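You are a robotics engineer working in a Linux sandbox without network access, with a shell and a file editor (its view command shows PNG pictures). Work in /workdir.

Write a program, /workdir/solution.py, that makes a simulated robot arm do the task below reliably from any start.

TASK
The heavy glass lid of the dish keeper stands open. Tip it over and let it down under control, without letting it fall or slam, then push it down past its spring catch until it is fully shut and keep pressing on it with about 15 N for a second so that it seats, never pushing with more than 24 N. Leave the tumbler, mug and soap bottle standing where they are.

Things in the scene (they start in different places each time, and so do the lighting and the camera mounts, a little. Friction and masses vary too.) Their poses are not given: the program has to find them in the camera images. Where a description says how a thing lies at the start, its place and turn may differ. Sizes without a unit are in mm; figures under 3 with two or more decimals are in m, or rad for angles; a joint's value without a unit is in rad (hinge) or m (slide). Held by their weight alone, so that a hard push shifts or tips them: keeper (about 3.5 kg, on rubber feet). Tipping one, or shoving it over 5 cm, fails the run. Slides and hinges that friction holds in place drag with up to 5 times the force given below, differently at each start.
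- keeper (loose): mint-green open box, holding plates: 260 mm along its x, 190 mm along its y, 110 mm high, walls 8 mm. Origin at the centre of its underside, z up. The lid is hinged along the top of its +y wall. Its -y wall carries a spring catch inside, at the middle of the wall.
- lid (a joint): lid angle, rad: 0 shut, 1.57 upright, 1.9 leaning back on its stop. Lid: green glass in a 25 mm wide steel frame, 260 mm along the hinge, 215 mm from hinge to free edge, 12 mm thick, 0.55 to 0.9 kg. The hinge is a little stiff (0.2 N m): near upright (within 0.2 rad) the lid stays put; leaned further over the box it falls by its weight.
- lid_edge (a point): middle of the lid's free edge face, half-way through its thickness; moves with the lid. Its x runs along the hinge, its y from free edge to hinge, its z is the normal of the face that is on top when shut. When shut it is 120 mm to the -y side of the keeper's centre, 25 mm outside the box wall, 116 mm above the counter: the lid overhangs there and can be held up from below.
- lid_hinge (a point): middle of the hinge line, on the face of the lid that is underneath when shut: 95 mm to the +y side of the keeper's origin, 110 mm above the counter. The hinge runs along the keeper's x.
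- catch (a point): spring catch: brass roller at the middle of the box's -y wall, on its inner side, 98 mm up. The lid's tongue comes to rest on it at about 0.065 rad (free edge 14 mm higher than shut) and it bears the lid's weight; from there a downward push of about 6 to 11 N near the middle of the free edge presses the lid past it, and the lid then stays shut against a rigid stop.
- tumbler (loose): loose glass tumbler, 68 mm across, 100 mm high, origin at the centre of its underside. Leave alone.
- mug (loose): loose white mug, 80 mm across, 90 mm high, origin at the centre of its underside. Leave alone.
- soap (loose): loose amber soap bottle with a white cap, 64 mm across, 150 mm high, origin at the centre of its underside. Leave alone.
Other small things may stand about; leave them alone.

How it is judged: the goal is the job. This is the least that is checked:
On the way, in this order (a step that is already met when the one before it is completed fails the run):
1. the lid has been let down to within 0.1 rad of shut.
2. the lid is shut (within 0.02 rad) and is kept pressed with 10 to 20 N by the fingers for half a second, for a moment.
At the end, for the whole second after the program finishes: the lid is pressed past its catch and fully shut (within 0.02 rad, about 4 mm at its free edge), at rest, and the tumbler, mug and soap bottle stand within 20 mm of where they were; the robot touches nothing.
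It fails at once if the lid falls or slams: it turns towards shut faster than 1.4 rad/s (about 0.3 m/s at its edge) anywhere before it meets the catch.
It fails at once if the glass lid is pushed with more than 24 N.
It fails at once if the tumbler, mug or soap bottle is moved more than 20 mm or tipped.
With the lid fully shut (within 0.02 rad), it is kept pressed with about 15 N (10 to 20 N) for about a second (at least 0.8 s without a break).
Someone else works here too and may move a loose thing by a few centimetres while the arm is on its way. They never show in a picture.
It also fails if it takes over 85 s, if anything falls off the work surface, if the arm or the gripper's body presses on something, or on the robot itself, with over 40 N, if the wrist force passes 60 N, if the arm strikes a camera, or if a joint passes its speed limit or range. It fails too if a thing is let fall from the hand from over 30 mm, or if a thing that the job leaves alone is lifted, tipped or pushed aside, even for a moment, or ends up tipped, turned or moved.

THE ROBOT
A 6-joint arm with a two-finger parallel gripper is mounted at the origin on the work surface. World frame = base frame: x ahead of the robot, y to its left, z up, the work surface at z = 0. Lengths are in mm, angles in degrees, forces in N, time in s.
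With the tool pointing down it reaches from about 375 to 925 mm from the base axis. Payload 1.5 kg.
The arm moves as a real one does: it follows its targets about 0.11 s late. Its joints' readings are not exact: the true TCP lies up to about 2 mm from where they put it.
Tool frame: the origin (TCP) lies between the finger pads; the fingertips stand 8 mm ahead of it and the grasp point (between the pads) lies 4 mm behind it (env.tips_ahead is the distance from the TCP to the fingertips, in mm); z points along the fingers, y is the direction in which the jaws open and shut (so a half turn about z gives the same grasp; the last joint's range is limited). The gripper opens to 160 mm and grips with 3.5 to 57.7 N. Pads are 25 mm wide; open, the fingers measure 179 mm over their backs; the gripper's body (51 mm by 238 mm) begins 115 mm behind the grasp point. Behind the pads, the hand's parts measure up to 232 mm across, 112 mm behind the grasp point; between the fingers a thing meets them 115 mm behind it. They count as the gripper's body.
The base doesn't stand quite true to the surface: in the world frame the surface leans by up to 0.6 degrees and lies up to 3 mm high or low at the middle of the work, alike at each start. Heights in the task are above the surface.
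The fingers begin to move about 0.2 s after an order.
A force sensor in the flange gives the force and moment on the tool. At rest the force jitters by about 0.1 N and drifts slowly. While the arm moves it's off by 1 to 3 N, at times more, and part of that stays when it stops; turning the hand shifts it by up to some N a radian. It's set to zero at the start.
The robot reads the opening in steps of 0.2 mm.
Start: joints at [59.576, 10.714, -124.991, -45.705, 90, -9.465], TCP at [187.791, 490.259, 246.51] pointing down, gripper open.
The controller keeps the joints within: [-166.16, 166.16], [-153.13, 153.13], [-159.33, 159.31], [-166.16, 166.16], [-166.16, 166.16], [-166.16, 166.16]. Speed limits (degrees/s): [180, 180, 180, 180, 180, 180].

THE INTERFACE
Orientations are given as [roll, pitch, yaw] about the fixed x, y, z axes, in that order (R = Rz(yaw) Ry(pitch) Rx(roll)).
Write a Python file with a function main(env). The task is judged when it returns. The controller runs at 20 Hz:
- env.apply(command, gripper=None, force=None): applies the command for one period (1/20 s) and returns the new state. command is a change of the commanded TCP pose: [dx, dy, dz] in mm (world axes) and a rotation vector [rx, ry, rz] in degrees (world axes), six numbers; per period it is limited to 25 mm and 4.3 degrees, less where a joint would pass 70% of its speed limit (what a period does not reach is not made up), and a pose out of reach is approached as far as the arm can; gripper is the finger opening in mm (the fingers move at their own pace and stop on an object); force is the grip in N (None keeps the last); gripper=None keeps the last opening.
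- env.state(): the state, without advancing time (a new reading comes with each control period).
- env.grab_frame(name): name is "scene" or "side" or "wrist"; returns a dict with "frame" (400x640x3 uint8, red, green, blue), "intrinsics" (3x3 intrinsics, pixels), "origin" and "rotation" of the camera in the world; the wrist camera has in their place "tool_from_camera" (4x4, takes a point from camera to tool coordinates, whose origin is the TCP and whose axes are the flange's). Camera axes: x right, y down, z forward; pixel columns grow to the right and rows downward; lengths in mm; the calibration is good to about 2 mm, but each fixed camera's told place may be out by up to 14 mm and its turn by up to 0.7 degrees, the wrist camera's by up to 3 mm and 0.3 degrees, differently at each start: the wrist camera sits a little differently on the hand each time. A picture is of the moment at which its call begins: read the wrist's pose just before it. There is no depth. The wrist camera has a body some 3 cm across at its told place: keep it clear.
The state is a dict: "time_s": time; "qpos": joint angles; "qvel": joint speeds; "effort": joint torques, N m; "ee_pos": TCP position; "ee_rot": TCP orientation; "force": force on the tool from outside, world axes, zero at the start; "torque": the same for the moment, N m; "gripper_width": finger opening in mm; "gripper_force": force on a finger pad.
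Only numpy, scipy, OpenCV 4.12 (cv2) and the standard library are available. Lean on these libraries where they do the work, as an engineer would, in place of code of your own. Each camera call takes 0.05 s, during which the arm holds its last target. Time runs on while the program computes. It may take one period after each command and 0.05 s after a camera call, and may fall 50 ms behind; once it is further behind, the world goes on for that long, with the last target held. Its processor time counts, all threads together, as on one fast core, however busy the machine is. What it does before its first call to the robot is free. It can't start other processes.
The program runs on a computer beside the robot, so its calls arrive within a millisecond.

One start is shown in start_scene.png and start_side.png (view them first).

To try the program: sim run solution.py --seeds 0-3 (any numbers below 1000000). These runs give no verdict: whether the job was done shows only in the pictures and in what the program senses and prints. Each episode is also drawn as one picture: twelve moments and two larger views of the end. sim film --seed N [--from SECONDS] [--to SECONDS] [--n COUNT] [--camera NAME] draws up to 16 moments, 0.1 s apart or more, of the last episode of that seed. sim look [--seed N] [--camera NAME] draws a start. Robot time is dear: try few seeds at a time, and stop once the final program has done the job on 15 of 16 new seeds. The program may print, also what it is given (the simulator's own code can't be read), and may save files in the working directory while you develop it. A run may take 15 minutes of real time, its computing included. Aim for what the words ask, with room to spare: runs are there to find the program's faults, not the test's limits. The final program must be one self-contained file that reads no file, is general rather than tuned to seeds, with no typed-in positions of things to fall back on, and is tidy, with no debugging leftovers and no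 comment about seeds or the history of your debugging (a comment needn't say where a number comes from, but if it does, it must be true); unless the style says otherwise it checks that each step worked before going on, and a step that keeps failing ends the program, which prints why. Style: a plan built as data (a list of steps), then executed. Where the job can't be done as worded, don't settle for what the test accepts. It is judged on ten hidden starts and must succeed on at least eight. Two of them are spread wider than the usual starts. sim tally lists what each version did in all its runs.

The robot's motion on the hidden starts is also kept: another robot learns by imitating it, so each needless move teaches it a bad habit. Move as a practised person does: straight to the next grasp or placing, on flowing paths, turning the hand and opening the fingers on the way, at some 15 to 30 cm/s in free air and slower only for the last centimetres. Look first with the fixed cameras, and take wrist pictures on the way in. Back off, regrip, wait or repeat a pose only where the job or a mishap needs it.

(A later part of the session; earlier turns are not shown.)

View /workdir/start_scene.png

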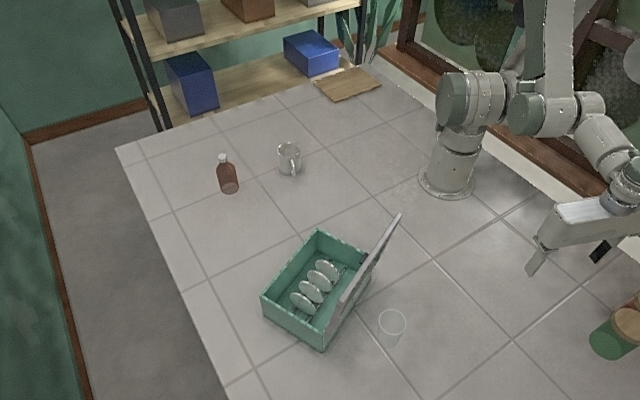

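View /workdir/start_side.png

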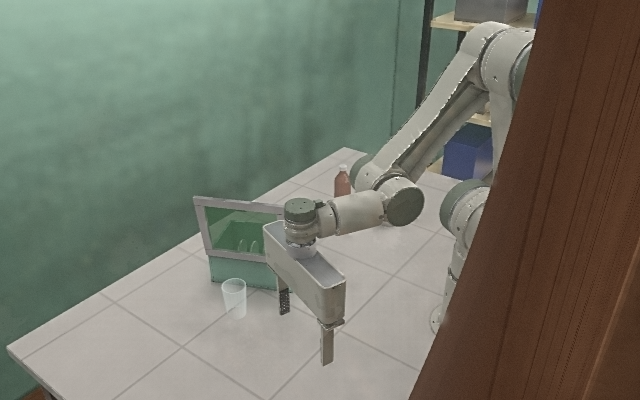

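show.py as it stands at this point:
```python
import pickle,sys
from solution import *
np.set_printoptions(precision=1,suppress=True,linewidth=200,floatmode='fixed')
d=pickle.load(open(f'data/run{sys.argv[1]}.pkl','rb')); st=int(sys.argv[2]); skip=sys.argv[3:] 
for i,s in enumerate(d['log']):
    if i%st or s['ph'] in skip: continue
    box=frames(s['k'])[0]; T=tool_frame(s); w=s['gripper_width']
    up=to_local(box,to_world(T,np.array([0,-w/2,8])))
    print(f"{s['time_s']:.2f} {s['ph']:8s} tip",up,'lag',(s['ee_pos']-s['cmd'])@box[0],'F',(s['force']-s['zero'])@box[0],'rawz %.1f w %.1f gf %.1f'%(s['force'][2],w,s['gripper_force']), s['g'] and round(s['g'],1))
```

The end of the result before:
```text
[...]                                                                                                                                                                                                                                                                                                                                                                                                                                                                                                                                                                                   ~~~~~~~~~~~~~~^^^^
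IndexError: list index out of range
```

View /workdir/pics/film_31_3.png

View /workdir/pics/film_31_2.png

```bash
cd /workdir; python3 show.py 2 1 reach | head -210 | cut -c1-130; python3 show.py 1 1 reach lower | cut -c1-130
```

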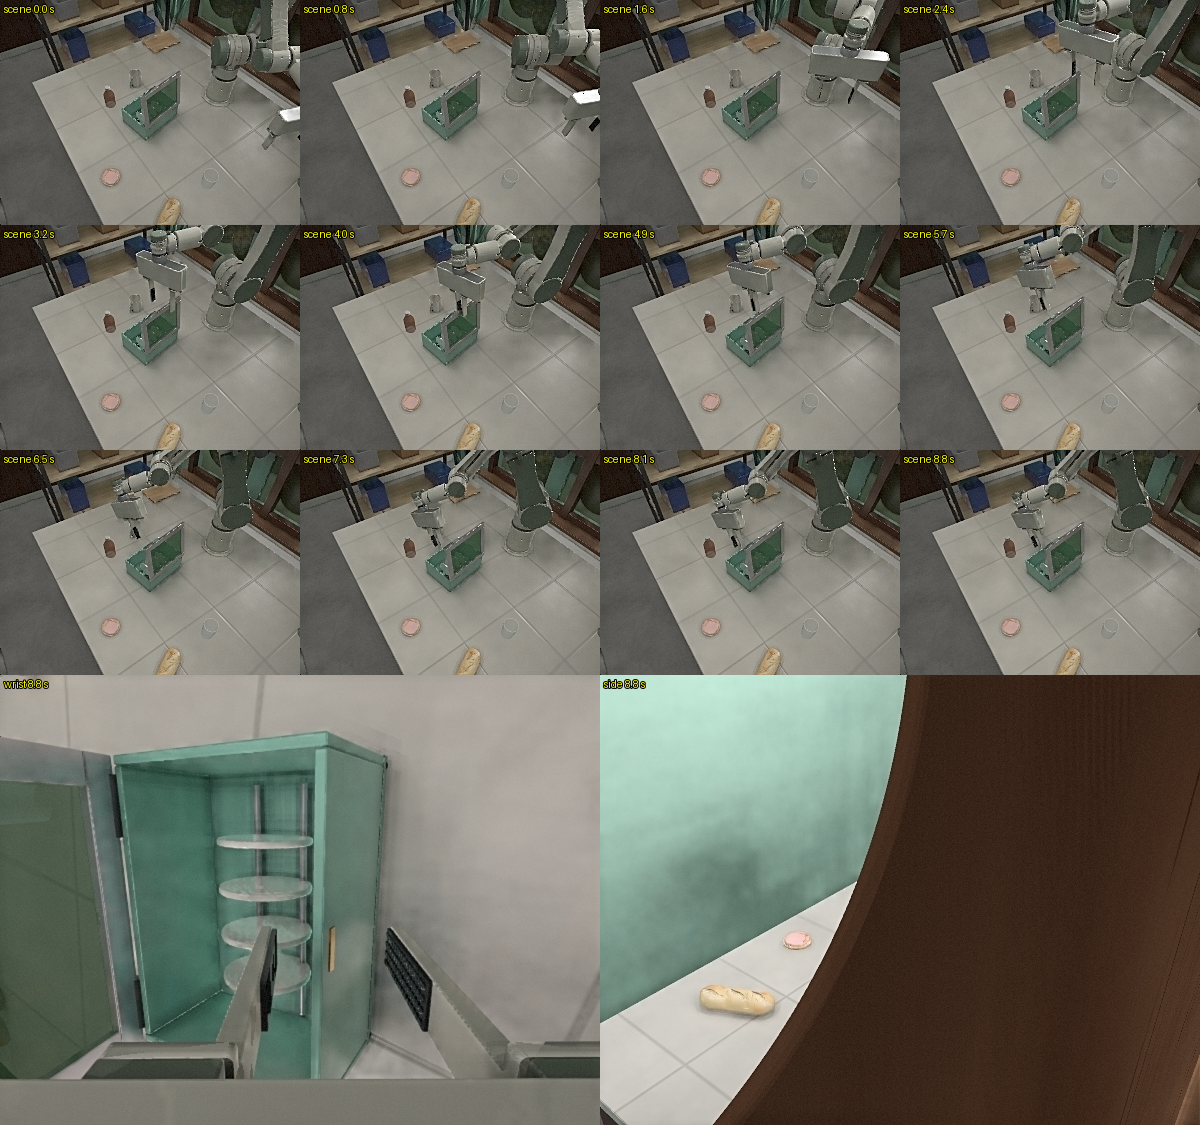

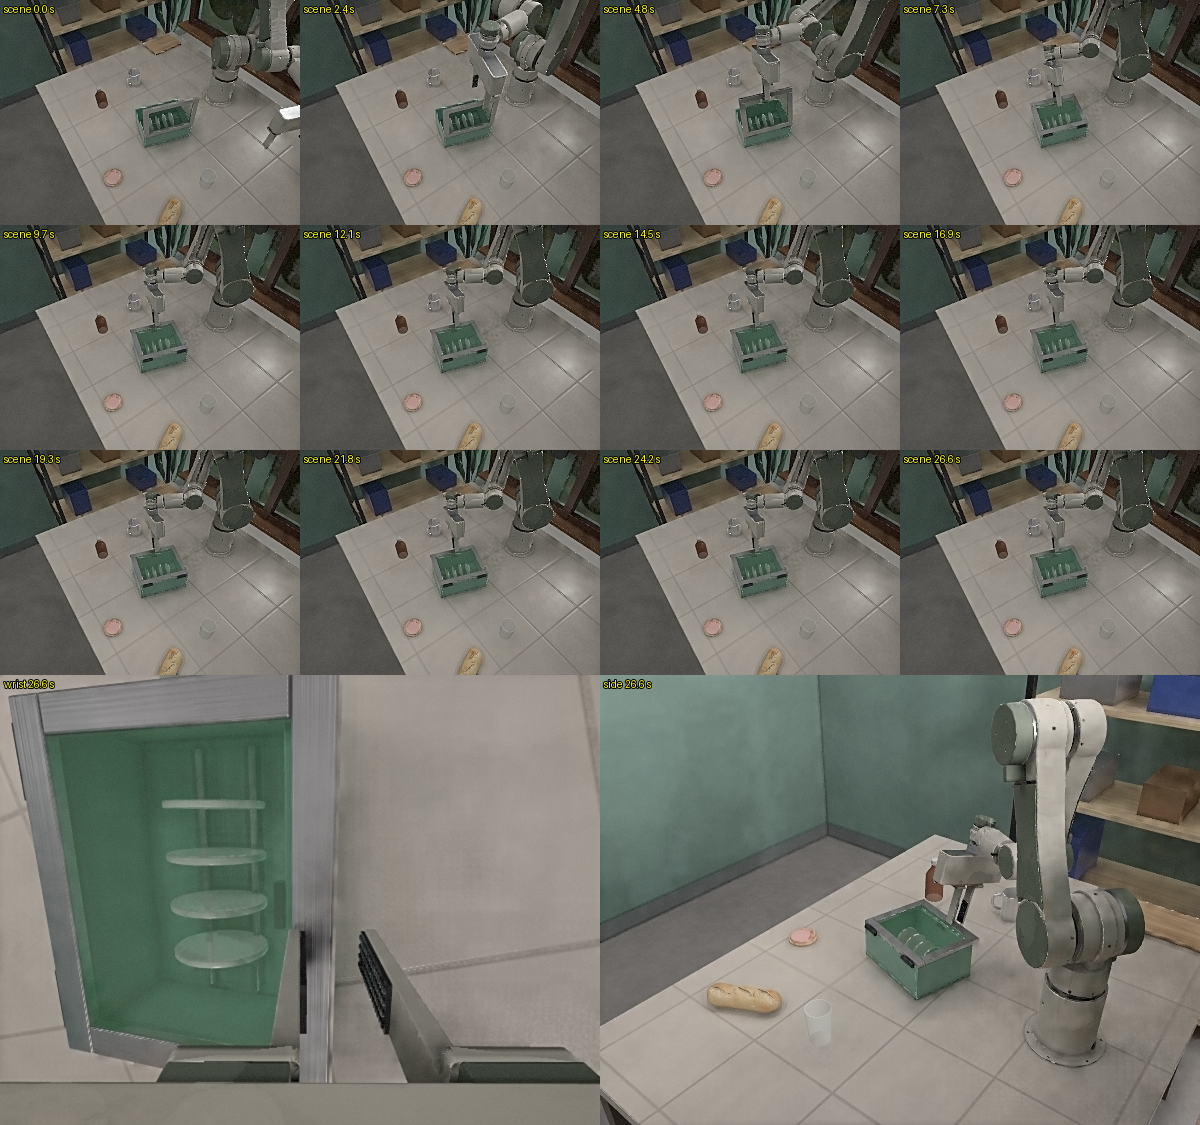

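```text
3.50 pinch    tip [ -0.0 130.2 295.6] lag [-0.1 -0.1  0.1] F [ 0.1  0.1 -0.1] rawz 0.1 w 37.6 gf 0.0 8.0
3.55 pinch    tip [  0.0 125.2 295.7] lag [-0.0 -0.1  0.0] F [ 0.2  0.1 -0.0] rawz 0.2 w 27.5 gf 0.0 8.0
3.60 pinch    tip [  0.3 120.2 296.3] lag [ 0.3 -0.1  0.4] F [0.1 0.2 0.7] rawz 0.9 w 17.4 gf 0.0 8.0
3.65 pinch    tip [  0.3 118.5 296.6] lag [0.3 0.8 0.5] F [ 1.4  3.1 -1.8] rawz -1.6 w 12.1 gf 4.3 8.0
3.70 pinch    tip [  0.3 118.5 296.6] lag [0.3 0.8 0.6] F [ 1.3  3.0 -2.0] rawz -1.8 w 12.1 gf 4.0 8.0
3.75 lower    tip [  0.3 118.5 296.6] lag [0.3 0.9 0.5] F [ 0.7  3.3 -1.0] rawz -0.8 w 12.1 gf 6.0 12.0
3.80 lower    tip [  0.3 118.5 296.6] lag [0.3 1.1 0.5] F [ 1.3  3.6 -1.4] rawz -1.2 w 12.1 gf 6.0 12.0
3.85 lower    tip [  0.3 118.5 296.6] lag [0.3 1.8 0.5] F [ 1.0  3.8 -0.4] rawz -0.2 w 12.1 gf 6.0 12.0
3.90 lower    tip [  0.3 118.5 296.6] lag [0.3 2.9 0.4] F [0.4 4.3 0.7] rawz 1.0 w 12.1 gf 6.0 12.0
3.95 lower    tip [  0.3 118.2 296.6] lag [0.3 4.3 0.2] F [0.7 5.2 1.3] rawz 1.5 w 12.1 gf 2.0 12.0
4.00 lower    tip [  0.3 117.1 296.7] lag [0.4 5.5 0.2] F [1.1 5.8 0.9] rawz 1.1 w 12.1 gf 1.9 12.0
4.05 lower    tip [  0.4 115.3 296.9] lag [0.4 6.6 0.2] F [2.4 5.0 0.5] rawz 0.7 w 12.1 gf 1.9 12.1
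4.10 lower    tip [  0.4 112.8 297.2] lag [0.4 7.6 0.3] F [1.9 4.9 0.6] rawz 0.8 w 12.1 gf 2.2 12.1
4.15 lower    tip [  0.4 109.6 297.4] lag [0.4 8.5 0.4] F [1.0 5.0 0.5] rawz 0.7 w 12.1 gf 2.8 12.2
4.20 lower    tip [  0.4 105.9 297.7] lag [0.4 9.1 0.5] F [1.4 5.4 0.7] rawz 0.9 w 12.1 gf 3.1 12.3
4.25 lower    tip [  0.4 101.7 297.8] lag [0.4 9.5 0.8] F [ 3.1  5.2 -0.3] rawz -0.1 w 12.1 gf 3.0 12.4
4.30 lower    tip [  0.4  97.0 297.9] lag [0.4 9.5 1.0] F [ 3.6  4.8 -0.8] rawz -0.6 w 12.1 gf 2.8 12.5
4.35 lower    tip [  0.5  92.2 297.9] lag [0.4 9.3 1.2] F [ 2.8  4.3 -1.3] rawz -1.1 w 12.3 gf 2.5 12.7
4.40 lower    tip [  0.5  87.3 297.7] lag [0.5 8.9 1.4] F [ 3.2  4.0 -1.5] rawz -1.3 w 12.3 gf 2.0 12.8
4.45 lower    tip [  0.4  82.4 297.5] lag [0.4 8.7 1.6] F [ 2.5  4.8 -0.8] rawz -0.5 w 12.3 gf 1.5 13.0
4.50 lower    tip [  0.3  77.8 297.1] lag [0.3 8.6 1.8] F [0.8 4.6 0.4] rawz 0.6 w 12.5 gf 1.4 13.3
4.55 lower    tip [  0.2  73.1 296.6] lag [0.2 8.4 2.0] F [ 2.5  3.7 -0.9] rawz -0.7 w 12.7 gf 1.4 13.5
4.60 lower    tip [  0.2  68.5 295.9] lag [0.2 8.3 2.2] F [ 2.9  3.3 -0.6] rawz -0.4 w 12.9 gf 1.3 13.8
4.65 lower    tip [  0.2  63.7 295.2] lag [0.1 8.1 2.4] F [ 2.7  2.5 -0.3] rawz -0.1 w 12.9 gf 1.3 14.1
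4.70 lower    tip [  0.1  59.3 294.4] lag [0.1 8.0 2.6] F [ 2.6  2.5 -0.0] rawz 0.2 w 13.3 gf 1.2 14.4
4.75 lower    tip [  0.1  54.7 293.4] lag [0.0 7.9 2.8] F [ 2.3  3.2 -0.9] rawz -0.7 w 13.5 gf 1.2 14.8
4.80 lower    tip [  0.0  50.1 292.3] lag [0.0 7.7 3.1] F [ 2.2  3.6 -1.1] rawz -0.9 w 13.7 gf 1.1 15.2
4.85 lower    tip [  0.0  45.7 291.1] lag [-0.0  7.6  3.3] F [ 2.0  3.4 -1.3] rawz -1.1 w 14.1 gf 1.1 15.6
4.90 lower    tip [  0.0  41.2 289.8] lag [0.0 7.5 3.5] F [ 1.6  2.4 -1.4] rawz -1.2 w 14.3 gf 1.0 16.0
4.95 lower    tip [  0.1  36.9 288.4] lag [0.1 7.4 3.7] F [ 1.0  2.8 -1.8] rawz -1.6 w 14.7 gf 1.0 16.5
5.00 lower    tip [  0.1  32.5 286.9] lag [0.1 7.2 4.0] F [ 0.6  2.6 -3.2] rawz -3.0 w 15.0 gf 0.9 17.0
5.05 lower    tip [  0.1  28.2 285.3] lag [0.1 7.1 4.2] F [ 0.6  2.3 -1.6] rawz -1.4 w 15.4 gf 0.9 17.5
5.10 lower    tip [ -0.0  23.9 283.6] lag [-0.0  6.9  4.6] F [ 1.7  1.8 -2.6] rawz -2.4 w 15.8 gf 0.8 18.1
5.15 lower    tip [ -0.1  19.8 281.9] lag [-0.1  6.8  5.0] F [ 0.6  1.9 -1.7] rawz -1.5 w 16.2 gf 0.8 18.6
5.20 lower    tip [ -0.1  15.7 280.0] lag [-0.1  6.6  5.3] F [ 0.7  2.4 -2.4] rawz -2.2 w 16.8 gf 0.8 19.2
5.25 lower    tip [ -0.0  11.5 278.0] lag [-0.1  6.4  5.5] F [ 0.8  2.6 -1.0] rawz -0.8 w 17.2 gf 0.7 19.8
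5.30 lower    tip [ -0.0   7.5 275.8] lag [-0.0  6.2  5.8] F [-0.4  2.2 -1.1] rawz -0.9 w 17.8 gf 0.6 20.4
5.35 lower    tip [  0.0   3.5 273.5] lag [0.0 5.9 6.0] F [-0.8  1.6 -0.1] rawz 0.1 w 18.4 gf 0.6 21.1
5.40 lower    tip [  0.1  -0.5 271.1] lag [0.0 5.7 6.3] F [-0.8  1.9  0.6] rawz 0.8 w 18.8 gf 0.5 21.7
5.45 lower    tip [ -0.0  -4.2 268.5] lag [-0.0  5.5  6.4] F [ 0.2  0.6 -0.2] rawz -0.0 w 19.4 gf 0.5 22.4
5.50 lower    tip [ -0.2  -7.9 265.7] lag [-0.2  5.4  6.5] F [-0.8  0.6 -0.1] rawz 0.1 w 20.0 gf 0.4 23.1
5.55 lower    tip [ -0.4 -11.4 262.9] lag [-0.4  5.2  6.6] F [-0.7  0.5  0.0] rawz 0.2 w 20.8 gf 0.3 23.9
5.60 lower    tip [ -0.3 -14.5 260.1] lag [-0.3  5.5  6.8] F [-0.6  1.7  0.1] rawz 0.3 w 21.4 gf 0.3 24.6
5.65 lower    tip [ -0.2 -17.6 257.1] lag [-0.2  5.6  6.9] F [-0.5  1.3 -0.6] rawz -0.4 w 22.0 gf 0.3 25.4
5.70 lower    tip [ -0.2 -20.7 254.0] lag [-0.2  5.6  6.9] F [0.4 0.9 0.2] rawz 0.4 w 22.8 gf 0.2 26.2
5.75 lower    tip [ -0.1 -23.6 250.8] lag [-0.1  5.7  7.0] F [ 0.1  0.4 -0.4] rawz -0.2 w 23.6 gf 0.3 27.1
5.80 lower    tip [ -0.1 -26.6 247.4] lag [-0.1  5.7  7.1] F [-0.0  0.5 -0.3] rawz -0.1 w 24.2 gf 0.3 27.9
5.85 lower    tip [ -0.0 -29.4 244.1] lag [-0.0  5.6  7.2] F [-0.3 -0.2 -0.2] rawz -0.0 w 24.9 gf 0.3 28.8
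5.90 lower    tip [ -0.0 -32.2 240.7] lag [-0.0  5.6  7.3] F [-0.3  0.3 -0.3] rawz -0.1 w 25.7 gf 0.2 29.8
5.95 lower    tip [ -0.0 -34.8 237.2] lag [-0.0  5.5  7.4] F [-0.4  0.5 -1.2] rawz -1.0 w 26.5 gf 0.1 30.7
6.00 lower    tip [ -0.0 -37.3 233.6] lag [-0.0  5.3  7.6] F [-0.2  0.4 -0.9] rawz -0.7 w 27.5 gf 0.1 31.7
6.05 lower    tip [ -0.0 -39.8 230.0] lag [-0.0  5.2  7.7] F [-1.4  0.5  0.1] rawz 0.3 w 28.3 gf 0.1 32.7
6.10 lower    tip [  0.0 -42.1 226.3] lag [0.0 5.0 7.8] F [-0.5  0.7 -1.3] rawz -1.1 w 29.3 gf 0.0 33.8
6.15 lower    tip [  0.1 -44.3 222.6] lag [0.1 4.8 8.0] F [-0.4  1.3 -1.1] rawz -0.9 w 30.3 gf 0.0 34.9
6.20 lower    tip [  0.1 -46.5 218.8] lag [0.1 4.6 8.2] F [ 0.5  1.0 -1.3] rawz -1.1 w 31.1 gf 0.0 36.0
6.25 lower    tip [  0.2 -48.5 215.0] lag [0.2 4.4 8.3] F [ 0.2 -0.4 -1.0] rawz -0.8 w 32.1 gf 0.0 37.2
6.30 lower    tip [  0.1 -50.5 211.0] lag [0.1 4.0 8.4] F [ 2.3  0.5 -2.9] rawz -2.7 w 33.3 gf 1.0 38.5
6.35 lower    tip [  0.1 -52.1 207.0] lag [0.1 3.8 8.4] F [-0.8  1.4 -1.2] rawz -1.0 w 34.3 gf 0.2 39.8
6.40 lower    tip [  0.1 -53.6 203.1] lag [0.1 3.6 8.6] F [-0.7 -0.1 -1.4] rawz -1.2 w 35.4 gf 0.2 41.2
6.45 lower    tip [  0.2 -55.1 199.0] lag [0.2 3.3 8.7] F [-0.1  0.2 -1.0] rawz -0.8 w 36.6 gf 0.2 42.6
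6.50 lower    tip [  0.3 -56.3 195.0] lag [0.3 3.0 8.9] F [-0.1 -0.5 -1.0] rawz -0.8 w 37.8 gf 0.3 44.1
6.55 lower    tip [  0.4 -57.6 190.9] lag [0.4 2.5 9.0] F [ 0.4  0.2 -1.3] rawz -1.1 w 39.0 gf 0.2 45.7
6.60 lower    tip [  0.3 -58.5 186.6] lag [0.3 2.3 8.9] F [-0.4 -0.8 -1.9] rawz -1.7 w 40.4 gf 0.3 47.4
6.65 lower    tip [  0.4 -59.3 182.5] lag [0.4 1.9 9.0] F [-0.3 -0.4 -2.5] rawz -2.3 w 41.8 gf 0.3 49.1
6.70 lower    tip [  0.4 -59.8 178.3] lag [0.4 1.6 9.0] F [ 0.5  0.5 -2.6] rawz -2.4 w 43.4 gf 0.3 51.0
6.75 lower    tip [  0.5 -60.2 174.1] lag [0.5 1.2 9.0] F [ 0.7  0.8 -1.7] rawz -1.5 w 44.9 gf 0.3 53.0
6.80 lower    tip [  0.5 -60.4 169.9] lag [0.5 0.8 9.1] F [ 0.9  0.8 -2.2] rawz -2.0 w 46.5 gf 0.3 55.0
6.85 lower    tip [  0.6 -60.5 165.7] lag [0.6 0.4 9.1] F [ 0.4  0.2 -1.4] rawz -1.2 w 48.1 gf 0.4 56.9
6.90 lower    tip [  0.6 -60.2 161.5] lag [0.7 0.0 9.0] F [-0.5 -0.3 -1.8] rawz -1.6 w 50.1 gf 0.4 58.7
6.95 lower    tip [  0.7 -59.9 157.3] lag [ 0.7 -0.4  8.7] F [-0.0  0.2 -1.7] rawz -1.5 w 51.9 gf 0.4 60.2
7.00 lower    tip [  0.7 -59.2 153.2] lag [ 0.7 -0.7  8.0] F [ 0.7 -0.3 -1.9] rawz -1.7 w 53.9 gf 0.4 61.5
7.05 lower    tip [  0.7 -58.4 149.4] lag [ 0.7 -1.0  7.1] F [-0.0  0.1 -2.3] rawz -2.1 w 55.8 gf 0.5 62.5
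7.10 lower    tip [  0.7 -57.5 145.8] lag [ 0.7 -1.2  5.9] F [-0.0 -0.0 -2.0] rawz -1.8 w 57.6 gf 0.5 63.1
7.15 lower    tip [  0.6 -56.7 142.7] lag [ 0.6 -1.4  4.5] F [ 0.8  0.5 -1.7] rawz -1.5 w 59.4 gf 0.4 63.5
7.20 lower    tip [  0.5 -56.0 140.0] lag [ 0.5 -1.5  3.1] F [-0.2 -0.3 -2.5] rawz -2.3 w 60.8 gf 0.5 63.6
7.25 lower    tip [  0.5 -55.4 138.0] lag [ 0.4 -1.5  1.9] F [-0.4 -0.6 -2.5] rawz -2.3 w 61.8 gf 0.5 63.7
7.30 lower    tip [  0.6 -54.6 136.9] lag [ 0.5 -1.2  1.2] F [ 0.0  0.3 -1.0] rawz -0.7 w 62.6 gf 0.0 63.7
7.35 lower    tip [  0.5 -54.1 136.2] lag [ 0.5 -1.0  0.5] F [-0.9  0.7 -1.4] rawz -1.2 w 63.2 gf 0.0 63.7
7.40 lower    tip [  0.5 -53.7 135.8] lag [ 0.4 -0.8  0.2] F [-0.5  0.6 -1.2] rawz -1.0 w 63.6 gf 0.0 63.7
7.50 draw_out tip [  0.6 -53.4 135.9] lag [ 0.6 -0.3  0.3] F [-0.4  0.5 -1.0] rawz -0.8 w 63.6 gf 0.0 63.7
7.55 draw_out tip [  0.6 -53.3 135.9] lag [0.6 0.6 0.2] F [-0.3  0.5 -1.0] rawz -0.8 w 63.6 gf 0.0 63.7
7.60 draw_out tip [  0.5 -53.4 135.8] lag [ 0.5  2.5 -0.1] F [-0.5  0.4 -1.0] rawz -0.8 w 63.6 gf 0.0 63.5
7.65 draw_out tip [  0.1 -53.5 136.0] lag [ 0.2  5.1 -0.3] F [-0.1  0.7 -1.0] rawz -0.8 w 63.8 gf 0.0 62.2
7.70 draw_out tip [ -0.8 -54.8 135.7] lag [-0.8  7.1 -0.9] F [-0.3  1.4 -2.1] rawz -1.9 w 63.8 gf 0.0 60.0
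7.75 draw_out tip [ -1.2 -57.4 135.8] lag [-1.1  7.8 -1.3] F [-0.4  1.2 -2.4] rawz -2.2 w 63.8 gf 0.0 57.1
7.80 draw_out tip [ -0.7 -61.1 136.3] lag [-0.7  7.2 -1.8] F [-0.7  0.8 -1.4] rawz -1.2 w 63.6 gf 0.0 53.6
7.85 draw_out tip [ -0.2 -65.6 136.5] lag [-0.2  5.7 -2.5] F [-0.8 -1.0 -2.2] rawz -2.0 w 62.6 gf 0.0 49.9
7.90 draw_out tip [  0.1 -69.9 136.8] lag [ 0.1  4.4 -3.2] F [-1.0 -1.6 -1.9] rawz -1.7 w 61.0 gf 0.0 46.0
7.95 draw_out tip [  0.1 -73.8 137.1] lag [ 0.0  3.4 -3.8] F [-1.1 -0.5 -1.8] rawz -1.6 w 58.6 gf 0.0 42.2
8.00 draw_out tip [  0.4 -78.0 137.5] lag [ 0.3  2.3 -3.9] F [-0.0 -0.3 -1.3] rawz -1.1 w 55.4 gf 0.0 38.7
8.05 draw_out tip [  0.9 -81.5 138.3] lag [ 0.8  1.9 -3.5] F [-0.2  0.9 -0.5] rawz -0.3 w 52.1 gf 0.0 35.8
8.10 draw_out tip [  0.8 -84.8 138.8] lag [ 0.8  1.9 -3.2] F [0.7 0.0 0.1] rawz 0.4 w 48.3 gf 0.0 33.6
8.15 draw_out tip [  0.7 -87.9 139.3] lag [ 0.6  2.3 -2.8] F [ 0.3 -0.2 -0.9] rawz -0.7 w 44.5 gf 0.0 32.4
8.20 draw_out tip [  0.6 -90.9 139.8] lag [ 0.6  2.9 -2.3] F [ 0.1  0.8 -0.9] rawz -0.6 w 40.8 gf 0.0 32.1
8.25 draw_out tip [  0.6 -93.9 140.3] lag [ 0.6  3.8 -1.6] F [-0.4  1.4 -0.9] rawz -0.7 w 37.6 gf 0.0 32.0
8.30 draw_out tip [  0.5 -96.7 140.8] lag [ 0.5  4.5 -0.9] F [-0.5  1.9 -0.9] rawz -0.7 w 35.0 gf 0.0 32.0
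8.35 draw_out tip [  0.5 -99.3 141.3] lag [ 0.5  4.4 -0.2] F [-0.2  1.7 -0.5] rawz -0.3 w 33.3 gf 0.0 32.0
8.40 draw_out tip [   0.5 -101.7  141.7] lag [0.6 3.2 0.4] F [ 0.4  1.4 -0.6] rawz -0.4 w 32.5 gf 0.0 32.0
8.45 draw_out tip [   0.3 -103.6  141.6] lag [0.3 1.7 0.4] F [ 1.0 -0.1 -1.2] rawz -1.0 w 32.1 gf 0.0 32.0
8.50 draw_out tip [  -0.0 -104.2  141.4] lag [-0.0  1.1  0.3] F [ 0.5  0.6 -1.3] rawz -1.1 w 32.1 gf 0.0 None
8.55 draw_out tip [  -0.1 -104.9  141.3] lag [-0.1  0.5  0.2] F [ 0.2  0.4 -1.5] rawz -1.3 w 32.1 gf 0.0 None
8.60 draw_out tip [  -0.1 -105.1  141.3] lag [-0.1  0.3  0.2] F [ 0.0  0.3 -1.2] rawz -1.0 w 32.1 gf 0.0 None
8.65 press    tip [  -0.1 -105.2  141.3] lag [-0.1  0.2  0.9] F [0.1 0.1 0.1] rawz -1.1 w 32.1 gf 0.0 None
8.70 press    tip [  -0.1 -105.2  141.2] lag [-0.1  0.1  1.6] F [-0.2 -0.0  0.4] rawz -0.7 w 32.1 gf 0.0 None
8.75 press    tip [   0.1 -105.3  140.7] lag [0.1 0.1 1.9] F [ 0.0  0.3 -0.2] rawz -1.3 w 32.1 gf 0.0 None
8.80 press    tip [   0.5 -105.5  140.1] lag [ 0.5 -0.2  2.0] F [ 0.3 -0.3  0.5] rawz -0.6 w 32.1 gf 0.0 None
8.85 press    tip [   0.8 -105.6  139.4] lag [ 0.8 -0.2  2.0] F [0.1 0.2 1.0] rawz -0.1 w 32.1 gf 0.0 None
8.90 press    tip [   0.6 -105.5  138.4] lag [ 0.6 -0.2  1.8] F [0.3 0.4 0.4] rawz -0.7 w 32.1 gf 0.0 None
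8.95 press    tip [   0.6 -105.6  137.7] lag [ 0.6 -0.2  1.8] F [-3.3 -0.6  6.2] rawz 5.1 w 32.1 gf 3.2 None
9.00 press    tip [   0.7 -105.6  137.2] lag [ 0.8 -0.2  2.0] F [-6.9 -1.3 13.2] rawz 12.1 w 32.1 gf 6.0 None
9.05 press    tip [   0.6 -105.7  136.5] lag [ 1.2 -0.2  1.5] F [-4.6 -1.6 10.2] rawz 9.1 w 32.1 gf 4.8 None
9.10 press    tip [   0.6 -105.8  136.0] lag [ 1.5 -0.1  1.3] F [-3.3 -0.9  8.6] rawz 7.4 w 32.1 gf 4.0 None
9.15 press    tip [   0.6 -105.8  135.7] lag [ 1.6 -0.1  1.6] F [-2.4 -1.1  8.1] rawz 7.0 w 32.1 gf 3.7 None
9.20 press    tip [   0.6 -105.8  135.5] lag [ 1.7 -0.1  1.9] F [-2.2 -0.5  7.5] rawz 6.4 w 32.1 gf 3.5 None
9.25 press    tip [   0.5 -105.9  135.2] lag [ 1.8 -0.1  2.1] F [-1.1 -0.3  6.7] rawz 5.6 w 32.1 gf 3.1 None
9.30 press    tip [   0.5 -105.9  134.7] lag [ 1.8 -0.2  2.2] F [-0.4 -0.5  5.7] rawz 4.6 w 32.1 gf 2.6 None
9.35 press    tip [   0.5 -106.0  134.2] lag [ 1.7 -0.2  2.3] F [0.4 0.1 5.0] rawz 3.9 w 32.1 gf 2.0 None
9.40 press    tip [   0.5 -106.1  133.6] lag [ 1.7 -0.3  2.3] F [ 1.0 -0.2  3.8] rawz 2.6 w 32.1 gf 1.4 None
9.45 press    tip [   0.3 -106.1  132.8] lag [ 1.5 -0.3  2.2] F [ 1.4 -0.4  2.7] rawz 1.6 w 32.1 gf 0.7 None
9.50 press    tip [  -1.1 -106.0  131.2] lag [ 0.1 -0.3  1.4] F [-0.1 -0.7  0.1] rawz -1.0 w 32.1 gf 0.0 None
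9.55 press    tip [  -2.2 -105.7  129.9] lag [-0.9  0.1  0.8] F [-0.7 -0.0  0.1] rawz -1.1 w 32.1 gf 0.0 None
9.60 press    tip [  -2.1 -105.7  129.2] lag [-0.8  0.1  0.5] F [-0.1 -0.5  0.7] rawz -0.4 w 32.1 gf 0.0 None
9.65 press    tip [  -1.9 -105.8  128.6] lag [-0.6 -0.0  0.3] F [ 0.2 -0.2  1.1] rawz 0.0 w 32.1 gf 0.0 None
9.70 press    tip [  -1.7 -105.8  128.2] lag [-0.5 -0.0  0.3] F [-0.1  0.0  1.0] rawz -0.1 w 32.1 gf 0.0 None
9.75 press    tip [  -1.6 -105.8  127.9] lag [-0.3 -0.1  0.4] F [-0.1  0.0  1.2] rawz 0.1 w 32.1 gf 0.0 None
9.80 press    tip [  -1.4 -105.9  127.6] lag [-0.2 -0.1  0.6] F [-0.2 -0.1  1.0] rawz -0.1 w 32.1 gf 0.0 None
9.85 press    tip [  -1.3 -105.9  127.3] lag [-0.1 -0.2  0.7] F [-0.4  0.0  0.9] rawz -0.3 w 32.1 gf 0.0 None
9.90 press    tip [  -1.3 -105.9  127.0] lag [-0.1 -0.1  0.7] F [-0.4 -0.0  0.6] rawz -0.5 w 32.1 gf 0.0 None
9.95 press    tip [  -1.3 -105.9  126.6] lag [-0.0 -0.1  0.8] F [-0.5  0.1  0.4] rawz -0.8 w 32.1 gf 0.0 None
10.00 press    tip [  -1.3 -105.9  126.3] lag [-0.0 -0.1  0.8] F [-0.5 -0.1  0.9] rawz -0.2 w 32.1 gf 0.0 None
10.05 press    tip [  -1.2 -105.8  125.9] lag [-0.0 -0.1  0.8] F [-0.2 -0.1  1.1] rawz -0.0 w 32.1 gf 0.0 None
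10.10 press    tip [  -1.2 -105.8  125.5] lag [ 0.0 -0.1  0.8] F [-0.2  0.0  0.2] rawz -0.9 w 32.1 gf 0.0 None
10.15 press    tip [  -1.2 -105.9  125.2] lag [ 0.1 -0.1  0.9] F [-4.0 -0.9  7.1] rawz 6.0 w 32.1 gf 3.5 None
10.20 press    tip [  -1.1 -105.9  125.1] lag [ 0.4 -0.0  1.0] F [-7.9 -1.8 14.2] rawz 13.1 w 32.1 gf 6.8 None
10.25 press    tip [  -1.0 -105.9  125.0] lag [1.0 0.1 1.0] F [-10.2  -2.5  18.6] rawz 17.5 w 32.1 gf 9.2 None
10.30 press    tip [  -1.0 -105.9  125.0] lag [1.6 0.3 0.9] F [-9.2 -2.0 17.9] rawz 16.8 w 32.1 gf 8.8 None
10.35 press    tip [  -1.1 -105.9  125.1] lag [2.1 0.5 0.8] F [-6.3 -1.4 14.2] rawz 13.1 w 32.1 gf 7.0 None
10.40 press    tip [  -1.2 -105.9  125.1] lag [2.4 0.6 0.9] F [-2.8 -0.7 10.3] rawz 9.2 w 32.1 gf 5.0 None
10.45 press    tip [  -1.3 -105.9  125.2] lag [2.5 0.7 1.1] F [1.2 0.2 5.2] rawz 4.1 w 32.1 gf 2.4 None
< truncated lines 140-199 >
... w 32.1 gf 11.3 None
13.50 press    tip [  -1.7 -106.2  124.9] lag [3.6 0.5 2.0] F [-5.3 -0.6 22.9] rawz 21.8 w 32.1 gf 11.1 None
13.55 press    tip [  -1.7 -106.2  125.0] lag [3.9 0.6 1.8] F [-2.1  0.1 16.5] rawz 15.4 w 32.1 gf 8.1 None
13.60 press    tip [  -1.8 -106.1  125.1] lag [3.8 0.6 1.9] F [ 2.2  0.6 10.0] rawz 8.9 w 32.1 gf 4.7 None
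13.65 press    tip [  -1.9 -106.1  125.2] lag [3.7 0.6 2.2] F [5.2 1.6 5.9] rawz 4.8 w 32.1 gf 2.7 None
13.70 press    tip [  -2.0 -106.2  125.2] lag [3.3 0.5 2.4] F [5.0 1.3 5.8] rawz 4.7 w 32.1 gf 2.8 None
13.75 press    tip [  -2.0 -106.2  125.2] lag [3.0 0.4 2.7] F [4.4 1.6 6.9] rawz 5.8 w 32.1 gf 3.2 None
13.80 press    tip [  -1.9 -106.2  125.1] lag [2.8 0.3 2.9] F [ 2.6  0.8 10.9] rawz 9.7 w 32.1 gf 5.3 None
13.85 press    tip [  -1.9 -106.2  125.0] lag [2.7 0.2 2.9] F [-0.8 -0.2 17.2] rawz 16.1 w 32.1 gf 8.4 None
13.90 press    tip [  -1.8 -106.2  124.9] lag [2.8 0.2 2.7] F [-3.8 -0.1 22.4] rawz 21.3 w 32.1 gf 11.1 None
13.95 press    tip [  -1.8 -106.2  124.9] lag [3.0 0.3 2.4] F [-5.5 -0.5 24.5] rawz 23.3 w 32.1 gf 12.2 None
14.00 press    tip [  -1.8 -106.2  124.9] lag [3.3 0.3 2.2] F [-5.0 -0.5 23.7] rawz 22.5 w 32.1 gf 11.7 None
3.25 pinch    tip [ -0.5 112.7 298.6] lag [-0.3 -0.1  0.4] F [-0.4  0.1 -0.5] rawz -0.9 w 37.6 gf 0.0 8.0
3.30 pinch    tip [ -0.4 107.7 298.3] lag [-0.3  0.0  0.5] F [-1.6 -0.4  0.0] rawz -0.4 w 27.5 gf 0.0 8.0
3.35 pinch    tip [  0.1 102.7 298.3] lag [0.1 0.1 0.8] F [-1.5 -0.4  0.4] rawz 0.0 w 17.4 gf 0.0 8.0
3.40 pinch    tip [  0.2  98.9 298.0] lag [ 0.2 -1.0  0.7] F [-3.2 -2.0  3.0] rawz 2.6 w 12.1 gf 4.3 8.0
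3.45 pinch    tip [  0.2  99.1 298.0] lag [ 0.2 -0.7  0.7] F [-3.4 -1.1  2.6] rawz 2.2 w 12.1 gf 4.0 8.0
7.05 draw_out tip [  0.6 -53.3 136.3] lag [ 0.6 -0.2  0.6] F [-0.4 -1.4 -2.1] rawz -2.5 w 63.6 gf 0.0 63.7
7.10 draw_out tip [  0.6 -53.2 136.3] lag [0.6 0.8 0.6] F [-0.7 -1.3 -1.8] rawz -2.2 w 63.6 gf 0.0 63.7
7.15 draw_out tip [  0.5 -53.3 136.2] lag [0.5 2.5 0.3] F [-0.8 -1.0 -1.6] rawz -2.0 w 63.6 gf 0.0 63.5
7.20 draw_out tip [  0.2 -53.3 136.2] lag [ 0.2  5.2 -0.1] F [-1.0 -0.6 -1.7] rawz -2.1 w 63.8 gf 0.0 62.2
7.25 draw_out tip [ -0.6 -54.5 135.8] lag [-0.5  7.4 -0.9] F [-1.6 -0.1 -2.2] rawz -2.6 w 63.8 gf 0.0 60.0
7.30 draw_out tip [ -1.0 -57.2 135.5] lag [-0.9  8.1 -1.6] F [-1.7 -1.0 -3.1] rawz -3.5 w 63.8 gf 0.0 57.1
7.35 draw_out tip [ -0.7 -60.9 135.8] lag [-0.7  7.5 -2.2] F [-2.2 -1.1 -2.3] rawz -2.6 w 63.6 gf 0.0 53.6
7.40 draw_out tip [ -0.2 -65.5 136.1] lag [-0.2  5.8 -2.9] F [-1.1 -1.8 -2.7] rawz -3.1 w 62.6 gf 0.0 49.9
7.45 draw_out tip [ -0.1 -70.0 136.4] lag [-0.2  4.3 -3.7] F [-0.8 -1.6 -2.0] rawz -2.4 w 61.0 gf 0.0 46.0
7.50 draw_out tip [ -0.1 -73.9 136.7] lag [-0.2  3.3 -4.2] F [-1.5 -1.0 -2.0] rawz -2.4 w 58.6 gf 0.0 42.2
7.55 draw_out tip [  0.4 -78.3 137.5] lag [ 0.3  1.9 -4.0] F [-1.6 -2.5 -2.3] rawz -2.7 w 55.4 gf 0.0 38.7
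7.60 draw_out tip [  0.8 -81.9 138.3] lag [ 0.7  1.5 -3.5] F [-0.9 -1.1 -2.3] rawz -2.7 w 52.1 gf 0.0 35.8
7.65 draw_out tip [  0.7 -85.0 138.8] lag [ 0.6  1.7 -3.2] F [-1.5 -1.7 -1.6] rawz -2.0 w 48.3 gf 0.0 33.6
7.70 draw_out tip [  0.6 -88.1 139.3] lag [ 0.5  2.0 -2.8] F [-1.3 -1.3 -1.2] rawz -1.6 w 44.5 gf 0.0 32.4
7.75 draw_out tip [  0.6 -91.1 139.8] lag [ 0.5  2.7 -2.2] F [-1.5 -1.5 -0.2] rawz -0.6 w 40.8 gf 0.0 32.1
7.80 draw_out tip [  0.6 -94.0 140.4] lag [ 0.6  3.7 -1.6] F [-1.7 -0.2 -0.0] rawz -0.4 w 37.6 gf 0.0 32.0
7.85 draw_out tip [  0.6 -96.8 140.9] lag [ 0.6  4.4 -0.8] F [-1.6  1.0 -1.0] rawz -1.4 w 35.0 gf 0.0 32.0
7.90 draw_out tip [  0.6 -99.3 141.4] lag [ 0.6  4.4 -0.1] F [-1.3  0.3 -0.7] rawz -1.1 w 33.3 gf 0.0 32.0
7.95 draw_out tip [   0.6 -101.8  141.7] lag [0.6 3.2 0.4] F [-0.3 -0.3 -0.1] rawz -0.5 w 32.5 gf 0.0 32.0
8.00 draw_out tip [   0.4 -103.8  141.6] lag [0.4 1.5 0.5] F [-0.8 -0.9 -0.0] rawz -0.4 w 32.1 gf 0.0 32.0
8.05 draw_out tip [  -0.0 -104.3  141.3] lag [-0.0  1.1  0.2] F [-1.2  0.2 -1.1] rawz -1.5 w 32.1 gf 0.0 None
8.10 draw_out tip [  -0.3 -104.7  141.1] lag [-0.3  0.7 -0.0] F [-1.4 -0.2 -0.8] rawz -1.1 w 32.1 gf 0.0 None
8.15 draw_out tip [  -0.1 -105.1  141.3] lag [-0.1  0.3  0.2] F [-0.6 -0.4 -0.2] rawz -0.6 w 32.1 gf 0.0 None
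8.20 press    tip [  -0.2 -105.1  141.2] lag [-0.2  0.3  0.9] F [ 0.5  0.6 -0.3] rawz -1.2 w 32.1 gf 0.0 None
8.25 press    tip [  -0.1 -105.1  141.1] lag [-0.1  0.2  1.5] F [-0.5  0.4 -0.4] rawz -1.3 w 32.1 gf 0.0 None
8.30 press    tip [   0.4 -105.4  141.0] lag [0.4 0.0 2.2] F [-0.2  0.1  0.6] rawz -0.3 w 32.1 gf 0.0 None
8.35 press    tip [   0.7 -105.5  140.4] lag [ 0.7 -0.2  2.3] F [-0.4 -0.4 -0.1] rawz -0.9 w 32.1 gf 0.0 None
8.40 press    tip [   0.7 -105.5  139.4] lag [ 0.7 -0.2  2.1] F [ 0.2 -0.2  0.0] rawz -0.9 w 32.1 gf 0.0 None
8.45 press    tip [   0.6 -105.5  138.5] lag [ 0.6 -0.2  1.9] F [ 0.3 -0.1 -0.6] rawz -1.5 w 32.1 gf 0.0 None
8.50 press    tip [   0.7 -105.6  137.9] lag [ 0.7 -0.2  2.1] F [-3.3 -0.5  6.4] rawz 5.5 w 32.1 gf 3.2 None
8.55 press    tip [   0.8 -105.6  137.5] lag [ 0.9 -0.3  2.2] F [-6.9 -0.1 12.0] rawz 11.1 w 32.1 gf 5.7 None
8.60 press    tip [   0.7 -105.7  136.8] lag [ 1.3 -0.4  1.9] F [-5.1 -0.1  8.8] rawz 7.9 w 32.1 gf 4.5 None
8.65 press    tip [   0.7 -105.8  136.2] lag [ 1.5 -0.5  1.7] F [-3.4 -0.7  7.0] rawz 6.1 w 32.1 gf 3.7 None
8.70 press    tip [   0.6 -105.8  136.0] lag [ 1.7 -0.6  2.0] F [-2.8 -0.8  6.8] rawz 5.9 w 32.1 gf 3.4 None
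8.75 press    tip [   0.6 -105.8  135.7] lag [ 1.8 -0.6  2.3] F [-1.7 -0.8  6.3] rawz 5.4 w 32.1 gf 3.0 None
8.80 press    tip [   0.6 -105.9  135.3] lag [ 1.8 -0.6  2.5] F [-1.1 -0.8  5.0] rawz 4.1 w 32.1 gf 2.5 None
8.85 press    tip [   0.6 -105.9  134.7] lag [ 1.7 -0.7  2.6] F [-0.1 -1.0  4.2] rawz 3.3 w 32.1 gf 2.0 None
8.90 press    tip [   0.5 -106.0  134.0] lag [ 1.7 -0.7  2.6] F [ 0.8 -1.3  2.8] rawz 1.9 w 32.1 gf 1.3 None
8.95 press    tip [   0.2 -105.9  133.1] lag [ 1.4 -0.6  2.4] F [ 0.9 -0.7  1.1] rawz 0.2 w 32.1 gf 0.4 None
9.00 press    tip [  -1.2 -105.3  131.3] lag [-0.0 -0.1  1.4] F [-0.3 -0.4 -0.6] rawz -1.5 w 32.1 gf 0.0 None
9.05 press    tip [  -2.1 -105.0  129.9] lag [-0.9  0.3  0.7] F [ 0.3 -0.4 -1.0] rawz -1.8 w 32.1 gf 0.0 None
9.10 press    tip [  -2.0 -105.1  129.2] lag [-0.8  0.2  0.4] F [-0.1 -0.8 -0.3] rawz -1.2 w 32.1 gf 0.0 None
9.15 press    tip [  -1.7 -105.1  128.7] lag [-0.5  0.1  0.3] F [ 0.4 -0.7  0.3] rawz -0.6 w 32.1 gf 0.0 None
9.20 press    tip [  -1.6 -105.3  128.3] lag [-0.4  0.0  0.3] F [ 0.2 -0.6  0.2] rawz -0.7 w 32.1 gf 0.0 None
9.25 press    tip [  -1.4 -105.3  128.1] lag [-0.2 -0.0  0.5] F [ 0.5 -0.3  0.2] rawz -0.7 w 32.1 gf 0.0 None
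9.30 press    tip [  -1.3 -105.3  127.8] lag [-0.1 -0.1  0.6] F [ 0.2 -0.0  0.2] rawz -0.7 w 32.1 gf 0.0 None
9.35 press    tip [  -1.3 -105.4  127.5] lag [-0.1 -0.1  0.7] F [-0.2 -0.3  0.1] rawz -0.7 w 32.1 gf 0.0 None
9.40 press    tip [  -1.2 -105.4  127.2] lag [-0.0 -0.1  0.8] F [-0.2 -0.1 -0.3] rawz -1.2 w 32.1 gf 0.0 None
9.45 press    tip [  -1.2 -105.4  126.8] lag [-0.0 -0.1  0.8] F [-0.2 -0.3  0.1] rawz -0.8 w 32.1 gf 0.0 None
9.50 press    tip [  -1.2 -105.4  126.4] lag [-0.0 -0.1  0.8] F [ 0.1 -0.4 -0.2] rawz -1.1 w 32.1 gf 0.0 None
9.55 press    tip [  -1.2 -105.4  126.0] lag [-0.0 -0.1  0.8] F [ 0.3 -0.0  0.1] rawz -0.8 w 32.1 gf 0.0 None
9.60 press    tip [  -1.2 -105.4  125.6] lag [-0.0 -0.1  0.8] F [-0.5 -0.1  1.7] rawz 0.9 w 32.1 gf 1.0 None
9.65 press    tip [  -1.1 -105.4  125.5] lag [ 0.1 -0.1  1.1] F [-4.2 -0.4  7.4] rawz 6.5 w 32.1 gf 3.5 None
9.70 press    tip [  -1.1 -105.4  125.4] lag [ 0.4 -0.2  1.2] F [-7.8 -0.3 13.4] rawz 12.5 w 32.1 gf 6.5 None
9.75 press    tip [  -1.0 -105.5  125.3] lag [ 0.9 -0.3  1.2] F [-9.8 -0.4 16.9] rawz 16.0 w 32.1 gf 8.1 None
9.80 press    tip [  -1.0 -105.5  125.3] lag [ 1.5 -0.3  1.1] F [-9.3 -0.7 16.2] rawz 15.3 w 32.1 gf 7.8 None
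9.85 press    tip [  -1.1 -105.5  125.3] lag [ 2.1 -0.3  1.1] F [-7.5 -0.8 15.0] rawz 14.1 w 32.1 gf 7.3 None
9.90 press    tip [  -1.1 -105.4  125.4] lag [ 2.5 -0.3  1.1] F [-4.7 -1.0 12.2] rawz 11.3 w 32.1 gf 6.1 None
9.95 press    tip [  -1.2 -105.4  125.5] lag [ 2.7 -0.2  1.3] F [-1.4 -0.9  7.9] rawz 7.0 w 32.1 gf 4.0 None
10.00 press    tip [  -1.3 -105.4  125.5] lag [ 2.6 -0.2  1.6] F [ 1.1 -0.9  5.3] rawz 4.4 w 32.1 gf 2.8 None
10.05 press    tip [  -1.3 -105.4  125.5] lag [ 2.6 -0.2  1.9] F [ 1.6 -0.7  5.3] rawz 4.4 w 32.1 gf 2.6 None
10.10 press    tip [  -1.3 -105.4  125.6] lag [ 2.5 -0.2  2.2] F [ 1.5 -0.6  4.4] rawz 3.6 w 32.1 gf 2.4 None
10.15 press    tip [  -1.3 -105.4  125.5] lag [ 2.5 -0.2  2.5] F [ 1.2 -0.9  6.1] rawz 5.2 w 32.1 gf 3.0 None
10.20 press    tip [  -1.2 -105.4  125.4] lag [ 2.5 -0.2  2.7] F [-0.6 -1.2 10.0] rawz 9.1 w 32.1 gf 4.9 None
10.25 press    tip [  -1.2 -105.4  125.4] lag [ 2.6 -0.2  2.7] F [-3.4 -1.3 13.7] rawz 12.8 w 32.1 gf 6.9 None
10.30 press    tip [  -1.1 -105.5  125.3] lag [ 2.8 -0.1  2.7] F [-5.2 -1.3 16.6] rawz 15.7 w 32.1 gf 8.4 None
10.35 press    tip [  -1.1 -105.5  125.3] lag [ 3.1 -0.1  2.7] F [-5.8 -1.2 17.5] rawz 16.6 w 32.1 gf 8.8 None
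10.40 press    tip [  -1.1 -105.5  125.3] lag [ 3.4 -0.1  2.6] F [-4.5 -0.8 16.7] rawz 15.8 w 32.1 gf 8.4 None
10.45 press    tip [  -1.1 -105.5  125.3] lag [ 3.7 -0.1  2.5] F [-3.4 -0.7 16.4] rawz 15.5 w 32.1 gf 8.1 None
10.50 press    tip [  -1.2 -105.5  125.3] lag [ 3.8 -0.1  2.5] F [-2.3 -0.8 15.5] rawz 14.6 w 32.1 gf 7.7 None
10.55 press    tip [  -1.2 -105.5  125.3] lag [ 3.8 -0.1  2.5] F [-0.6 -0.7 13.7] rawz 12.8 w 32.1 gf 6.9 None
10.60 press    tip [  -1.2 -105.5  125.4] lag [ 3.8 -0.1  2.6] F [ 0.5 -0.8 12.4] rawz 11.5 w 32.1 gf 6.2 None
10.65 press    tip [  -1.2 -105.5  125.4] lag [ 3.8 -0.1  2.7] F [ 0.6 -0.6 12.2] rawz 11.3 w 32.1 gf 6.1 None
10.70 press    tip [  -1.2 -105.5  125.4] lag [ 3.8 -0.1  2.8] F [ 0.6 -0.7 12.1] rawz 11.2 w 32.1 gf 6.1 None
10.75 press    tip [  -1.2 -105.5  125.4] lag [ 3.8 -0.1  2.9] F [ 0.8 -0.5 12.0] rawz 11.1 w 32.1 gf 6.0 None
10.80 press    tip [  -1.2 -105.5  125.4] lag [ 3.8 -0.1  3.0] F [ 0.4 -0.7 11.8] rawz 10.9 w 32.1 gf 6.0 None
10.85 press    tip [  -1.2 -105.5  125.4] lag [ 3.8 -0.1  3.1] F [ 0.4 -0.4 11.7] rawz 10.8 w 32.1 gf 5.9 None
10.90 press    tip [  -1.2 -105.5  125.4] lag [ 3.8 -0.1  3.2] F [ 0.7 -0.6 11.8] rawz 10.9 w 32.1 gf 5.9 None
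10.95 press    tip [  -1.2 -105.5  125.4] lag [ 3.8 -0.1  3.3] F [ 0.6 -0.4 11.6] rawz 10.7 w 32.1 gf 5.9 None
11.00 press    tip [  -1.2 -105.5  125.4] lag [ 3.8 -0.1  3.3] F [-0.2 -0.8 12.4] rawz 11.5 w 32.1 gf 6.3 None
11.05 press    tip [  -1.2 -105.5  125.4] lag [ 3.8 -0.1  3.4] F [-0.8 -0.3 13.7] rawz 12.8 w 32.1 gf 6.9 None
11.10 press    tip [  -1.2 -105.5  125.3] lag [ 3.9 -0.1  3.4] F [-1.5 -0.5 14.9] rawz 14.0 w 32.1 gf 7.5 None
11.15 press    tip [  -1.2 -105.5  125.3] lag [ 3.9 -0.1  3.4] F [-1.9 -0.5 15.2] rawz 14.4 w 32.1 gf 7.9 None
11.20 press    tip [  -1.2 -105.5  125.3] lag [ 3.9 -0.1  3.4] F [-1.9 -0.6 15.7] rawz 14.8 w 32.1 gf 8.0 None
11.25 press    tip [  -1.2 -105.5  125.3] lag [ 4.0 -0.1  3.4] F [-1.9 -0.5 15.7] rawz 14.8 w 32.1 gf 7.9 None
11.30 press    tip [  -1.2 -105.5  125.3] lag [ 4.0 -0.1  3.3] F [-1.8 -0.6 15.3] rawz 14.4 w 32.1 gf 7.9 None
11.35 press    tip [  -1.2 -105.5  125.3] lag [ 4.1 -0.1  3.3] F [-1.4 -0.8 15.2] rawz 14.3 w 32.1 gf 7.8 None
11.40 press    tip [  -1.2 -105.5  125.3] lag [ 4.1 -0.1  3.3] F [-1.3 -0.7 15.5] rawz 14.7 w 32.1 gf 7.8 None
11.45 press    tip [  -1.2 -105.5  125.3] lag [ 4.1 -0.1  3.3] F [-1.2 -0.8 15.3] rawz 14.4 w 32.1 gf 7.8 None
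11.50 press    tip [  -1.2 -105.5  125.3] lag [ 4.1 -0.1  3.3] F [-1.2 -0.8 15.2] rawz 14.3 w 32.1 gf 7.8 None
11.55 press    tip [  -1.2 -105.5  125.3] lag [ 4.1 -0.1  3.3] F [-1.0 -0.8 15.3] rawz 14.4 w 32.1 gf 7.8 None
11.60 press    tip [  -1.2 -105.5  125.3] lag [ 4.1 -0.1  3.3] F [-1.1 -0.7 15.4] rawz 14.5 w 32.1 gf 7.8 None
11.65 press    tip [  -1.2 -105.5  125.3] lag [ 4.1 -0.1  3.3] F [-1.1 -0.8 15.2] rawz 14.3 w 32.1 gf 7.8 None
11.70 press    tip [  -1.2 -105.5  125.3] lag [ 4.1 -0.1  3.3] F [-1.3 -1.0 15.4] rawz 14.5 w 32.1 gf 7.8 None
11.75 press    tip [  -1.2 -105.5  125.3] lag [ 4.1 -0.1  3.3] F [-1.0 -0.6 15.4] rawz 14.5 w 32.1 gf 7.8 None
11.80 press    tip [  -1.2 -105.5  125.3] lag [ 4.1 -0.1  3.3] F [-1.3 -1.0 15.2] rawz 14.4 w 32.1 gf 7.8 None
11.85 press    tip [  -1.2 -105.5  125.3] lag [ 4.1 -0.1  3.3] F [-1.1 -1.0 15.3] rawz 14.5 w 32.1 gf 7.8 None
11.90 press    tip [  -1.2 -105.5  125.3] lag [ 4.1 -0.1  3.2] F [-1.1 -0.6 15.2] rawz 14.4 w 32.1 gf 7.7 None
11.95 press    tip [  -1.2 -105.5  125.3] lag [ 4.1 -0.1  3.2] F [-1.4 -0.8 15.2] rawz 14.3 w 32.1 gf 7.7 None
12.00 press    tip [  -1.2 -105.5  125.3] lag [ 4.1 -0.0  3.2] F [-1.0 -1.1 14.9] rawz 14.0 w 32.1 gf 7.7 None
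12.05 press    tip [  -1.2 -105.5  125.3] lag [ 4.1 -0.0  3.2] F [-1.3 -0.8 15.1] rawz 14.2 w 32.1 gf 7.7 None
12.10 press    tip [  -1.2 -105.5  125.3] lag [ 4.1 -0.0  3.2] F [-1.1 -0.6 14.9] rawz 14.0 w 32.1 gf 7.6 None
12.15 lift_off tip [  -1.2 -105.5  125.3] lag [ 4.1 -0.0  3.0] F [-1.2 -0.6 14.8] rawz 14.0 w 32.1 gf 7.6 None
12.20 lift_off tip [  -1.2 -105.5  125.3] lag [ 4.1 -0.0  2.0] F [-0.9 -0.5 14.6] rawz 13.7 w 32.1 gf 7.6 None
12.25 lift_off tip [  -1.3 -105.5  125.4] lag [ 4.1 -0.0 -0.3] F [ 2.2 -0.6 10.7] rawz 9.8 w 32.1 gf 5.6 None
12.30 lift_off tip [  -2.0 -105.4  125.6] lag [ 3.3  0.0 -4.1] F [ 5.8 -0.8  4.2] rawz 3.4 w 32.1 gf 2.0 None
12.35 lift_off tip [  -5.0 -105.2  125.7] lag [ 0.4  0.3 -9.6] F [ 1.7 -1.1 -0.4] rawz -1.3 w 32.1 gf 0.3 None
12.40 lift_off tip [  -8.4 -104.3  127.0] lag [ -3.0   1.2 -15.1] F [-0.5 -0.5 -2.2] rawz -3.1 w 32.1 gf 0.0 None
12.45 lift_off tip [  -9.2 -103.9  131.9] lag [ -3.7   1.5 -17.7] F [-0.2  0.2 -1.9] rawz -2.8 w 32.1 gf 0.0 None
12.50 lift_off tip [  -8.2 -104.3  139.2] lag [ -2.8   1.2 -18.0] F [-0.6  0.0  0.3] rawz -0.6 w 32.1 gf 0.0 None
12.55 lift_off tip [  -7.5 -104.6  147.1] lag [ -2.1   0.9 -17.6] F [ 0.9 -0.6  0.3] rawz -0.6 w 32.1 gf 0.0 None
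12.60 lift_off tip [  -7.1 -104.7  155.2] lag [ -1.7   0.7 -17.0] F [-0.0  0.2 -0.0] rawz -0.9 w 32.1 gf 0.0 None
12.65 lift_off tip [  -6.9 -104.8  163.0] lag [ -1.5   0.7 -15.9] F [ 0.1 -0.2  0.3] rawz -0.6 w 32.1 gf 0.0 None
12.70 lift_off tip [  -6.8 -104.8  170.6] lag [ -1.4   0.6 -13.9] F [-0.6 -0.3  1.0] rawz 0.1 w 32.1 gf 0.0 None
12.75 lift_off tip [  -6.5 -104.9  177.7] lag [ -1.1   0.5 -10.8] F [-1.3 -0.9  0.5] rawz -0.3 w 32.1 gf 0.0 None
12.80 lift_off tip [  -6.1 -105.1  183.7] lag [-0.7  0.4 -7.1] F [ 0.2 -0.5  0.1] rawz -0.8 w 32.1 gf 0.0 None
12.85 lift_off tip [  -5.8 -105.2  188.2] lag [-0.4  0.3 -3.7] F [0.6 0.1 0.5] rawz -0.4 w 32.1 gf 0.0 None
12.90 lift_off tip [  -5.7 -105.2  190.8] lag [-0.3  0.2 -1.3] F [ 1.2 -0.1  0.2] rawz -0.7 w 32.1 gf 0.0 None
Traceback (most recent call last):
  File "/workdir/show.py", line 9, in <module>
    print(f"{s['time_s']:.2f} {s['ph']:8s} tip",up,'lag',(s['ee_pos']-s['cmd'])@box[0],'F',(s['force']-s['zero'])@box[0],'rawz %.1f w %.1f gf %.1f'%(s['force'][2],w,s['gripper_force']), s['g'] and round(s['g'],1))
    ~~~~~^^^^^^^^^^^^^^^^^^^^^^^^^^^^^^^^^^^^^^^^^^^^^^^^^^^^^^^^^^^^^^^^^^^^^^^^^^^^^^^^^^^^^^^^^^^^^^^^^^^^^^^^^^^^^^^^^^^^^^^^^^^^^^^^^^^^^^^^^^^^^^^^^^^^^^^^^^^^^^^^^^^^^^^^^^^^^^^^^^^^^^^^^^^^^^^^^^^^^^^^^^^^
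BrokenPipeError: [Errno 32] Broken pipe
```

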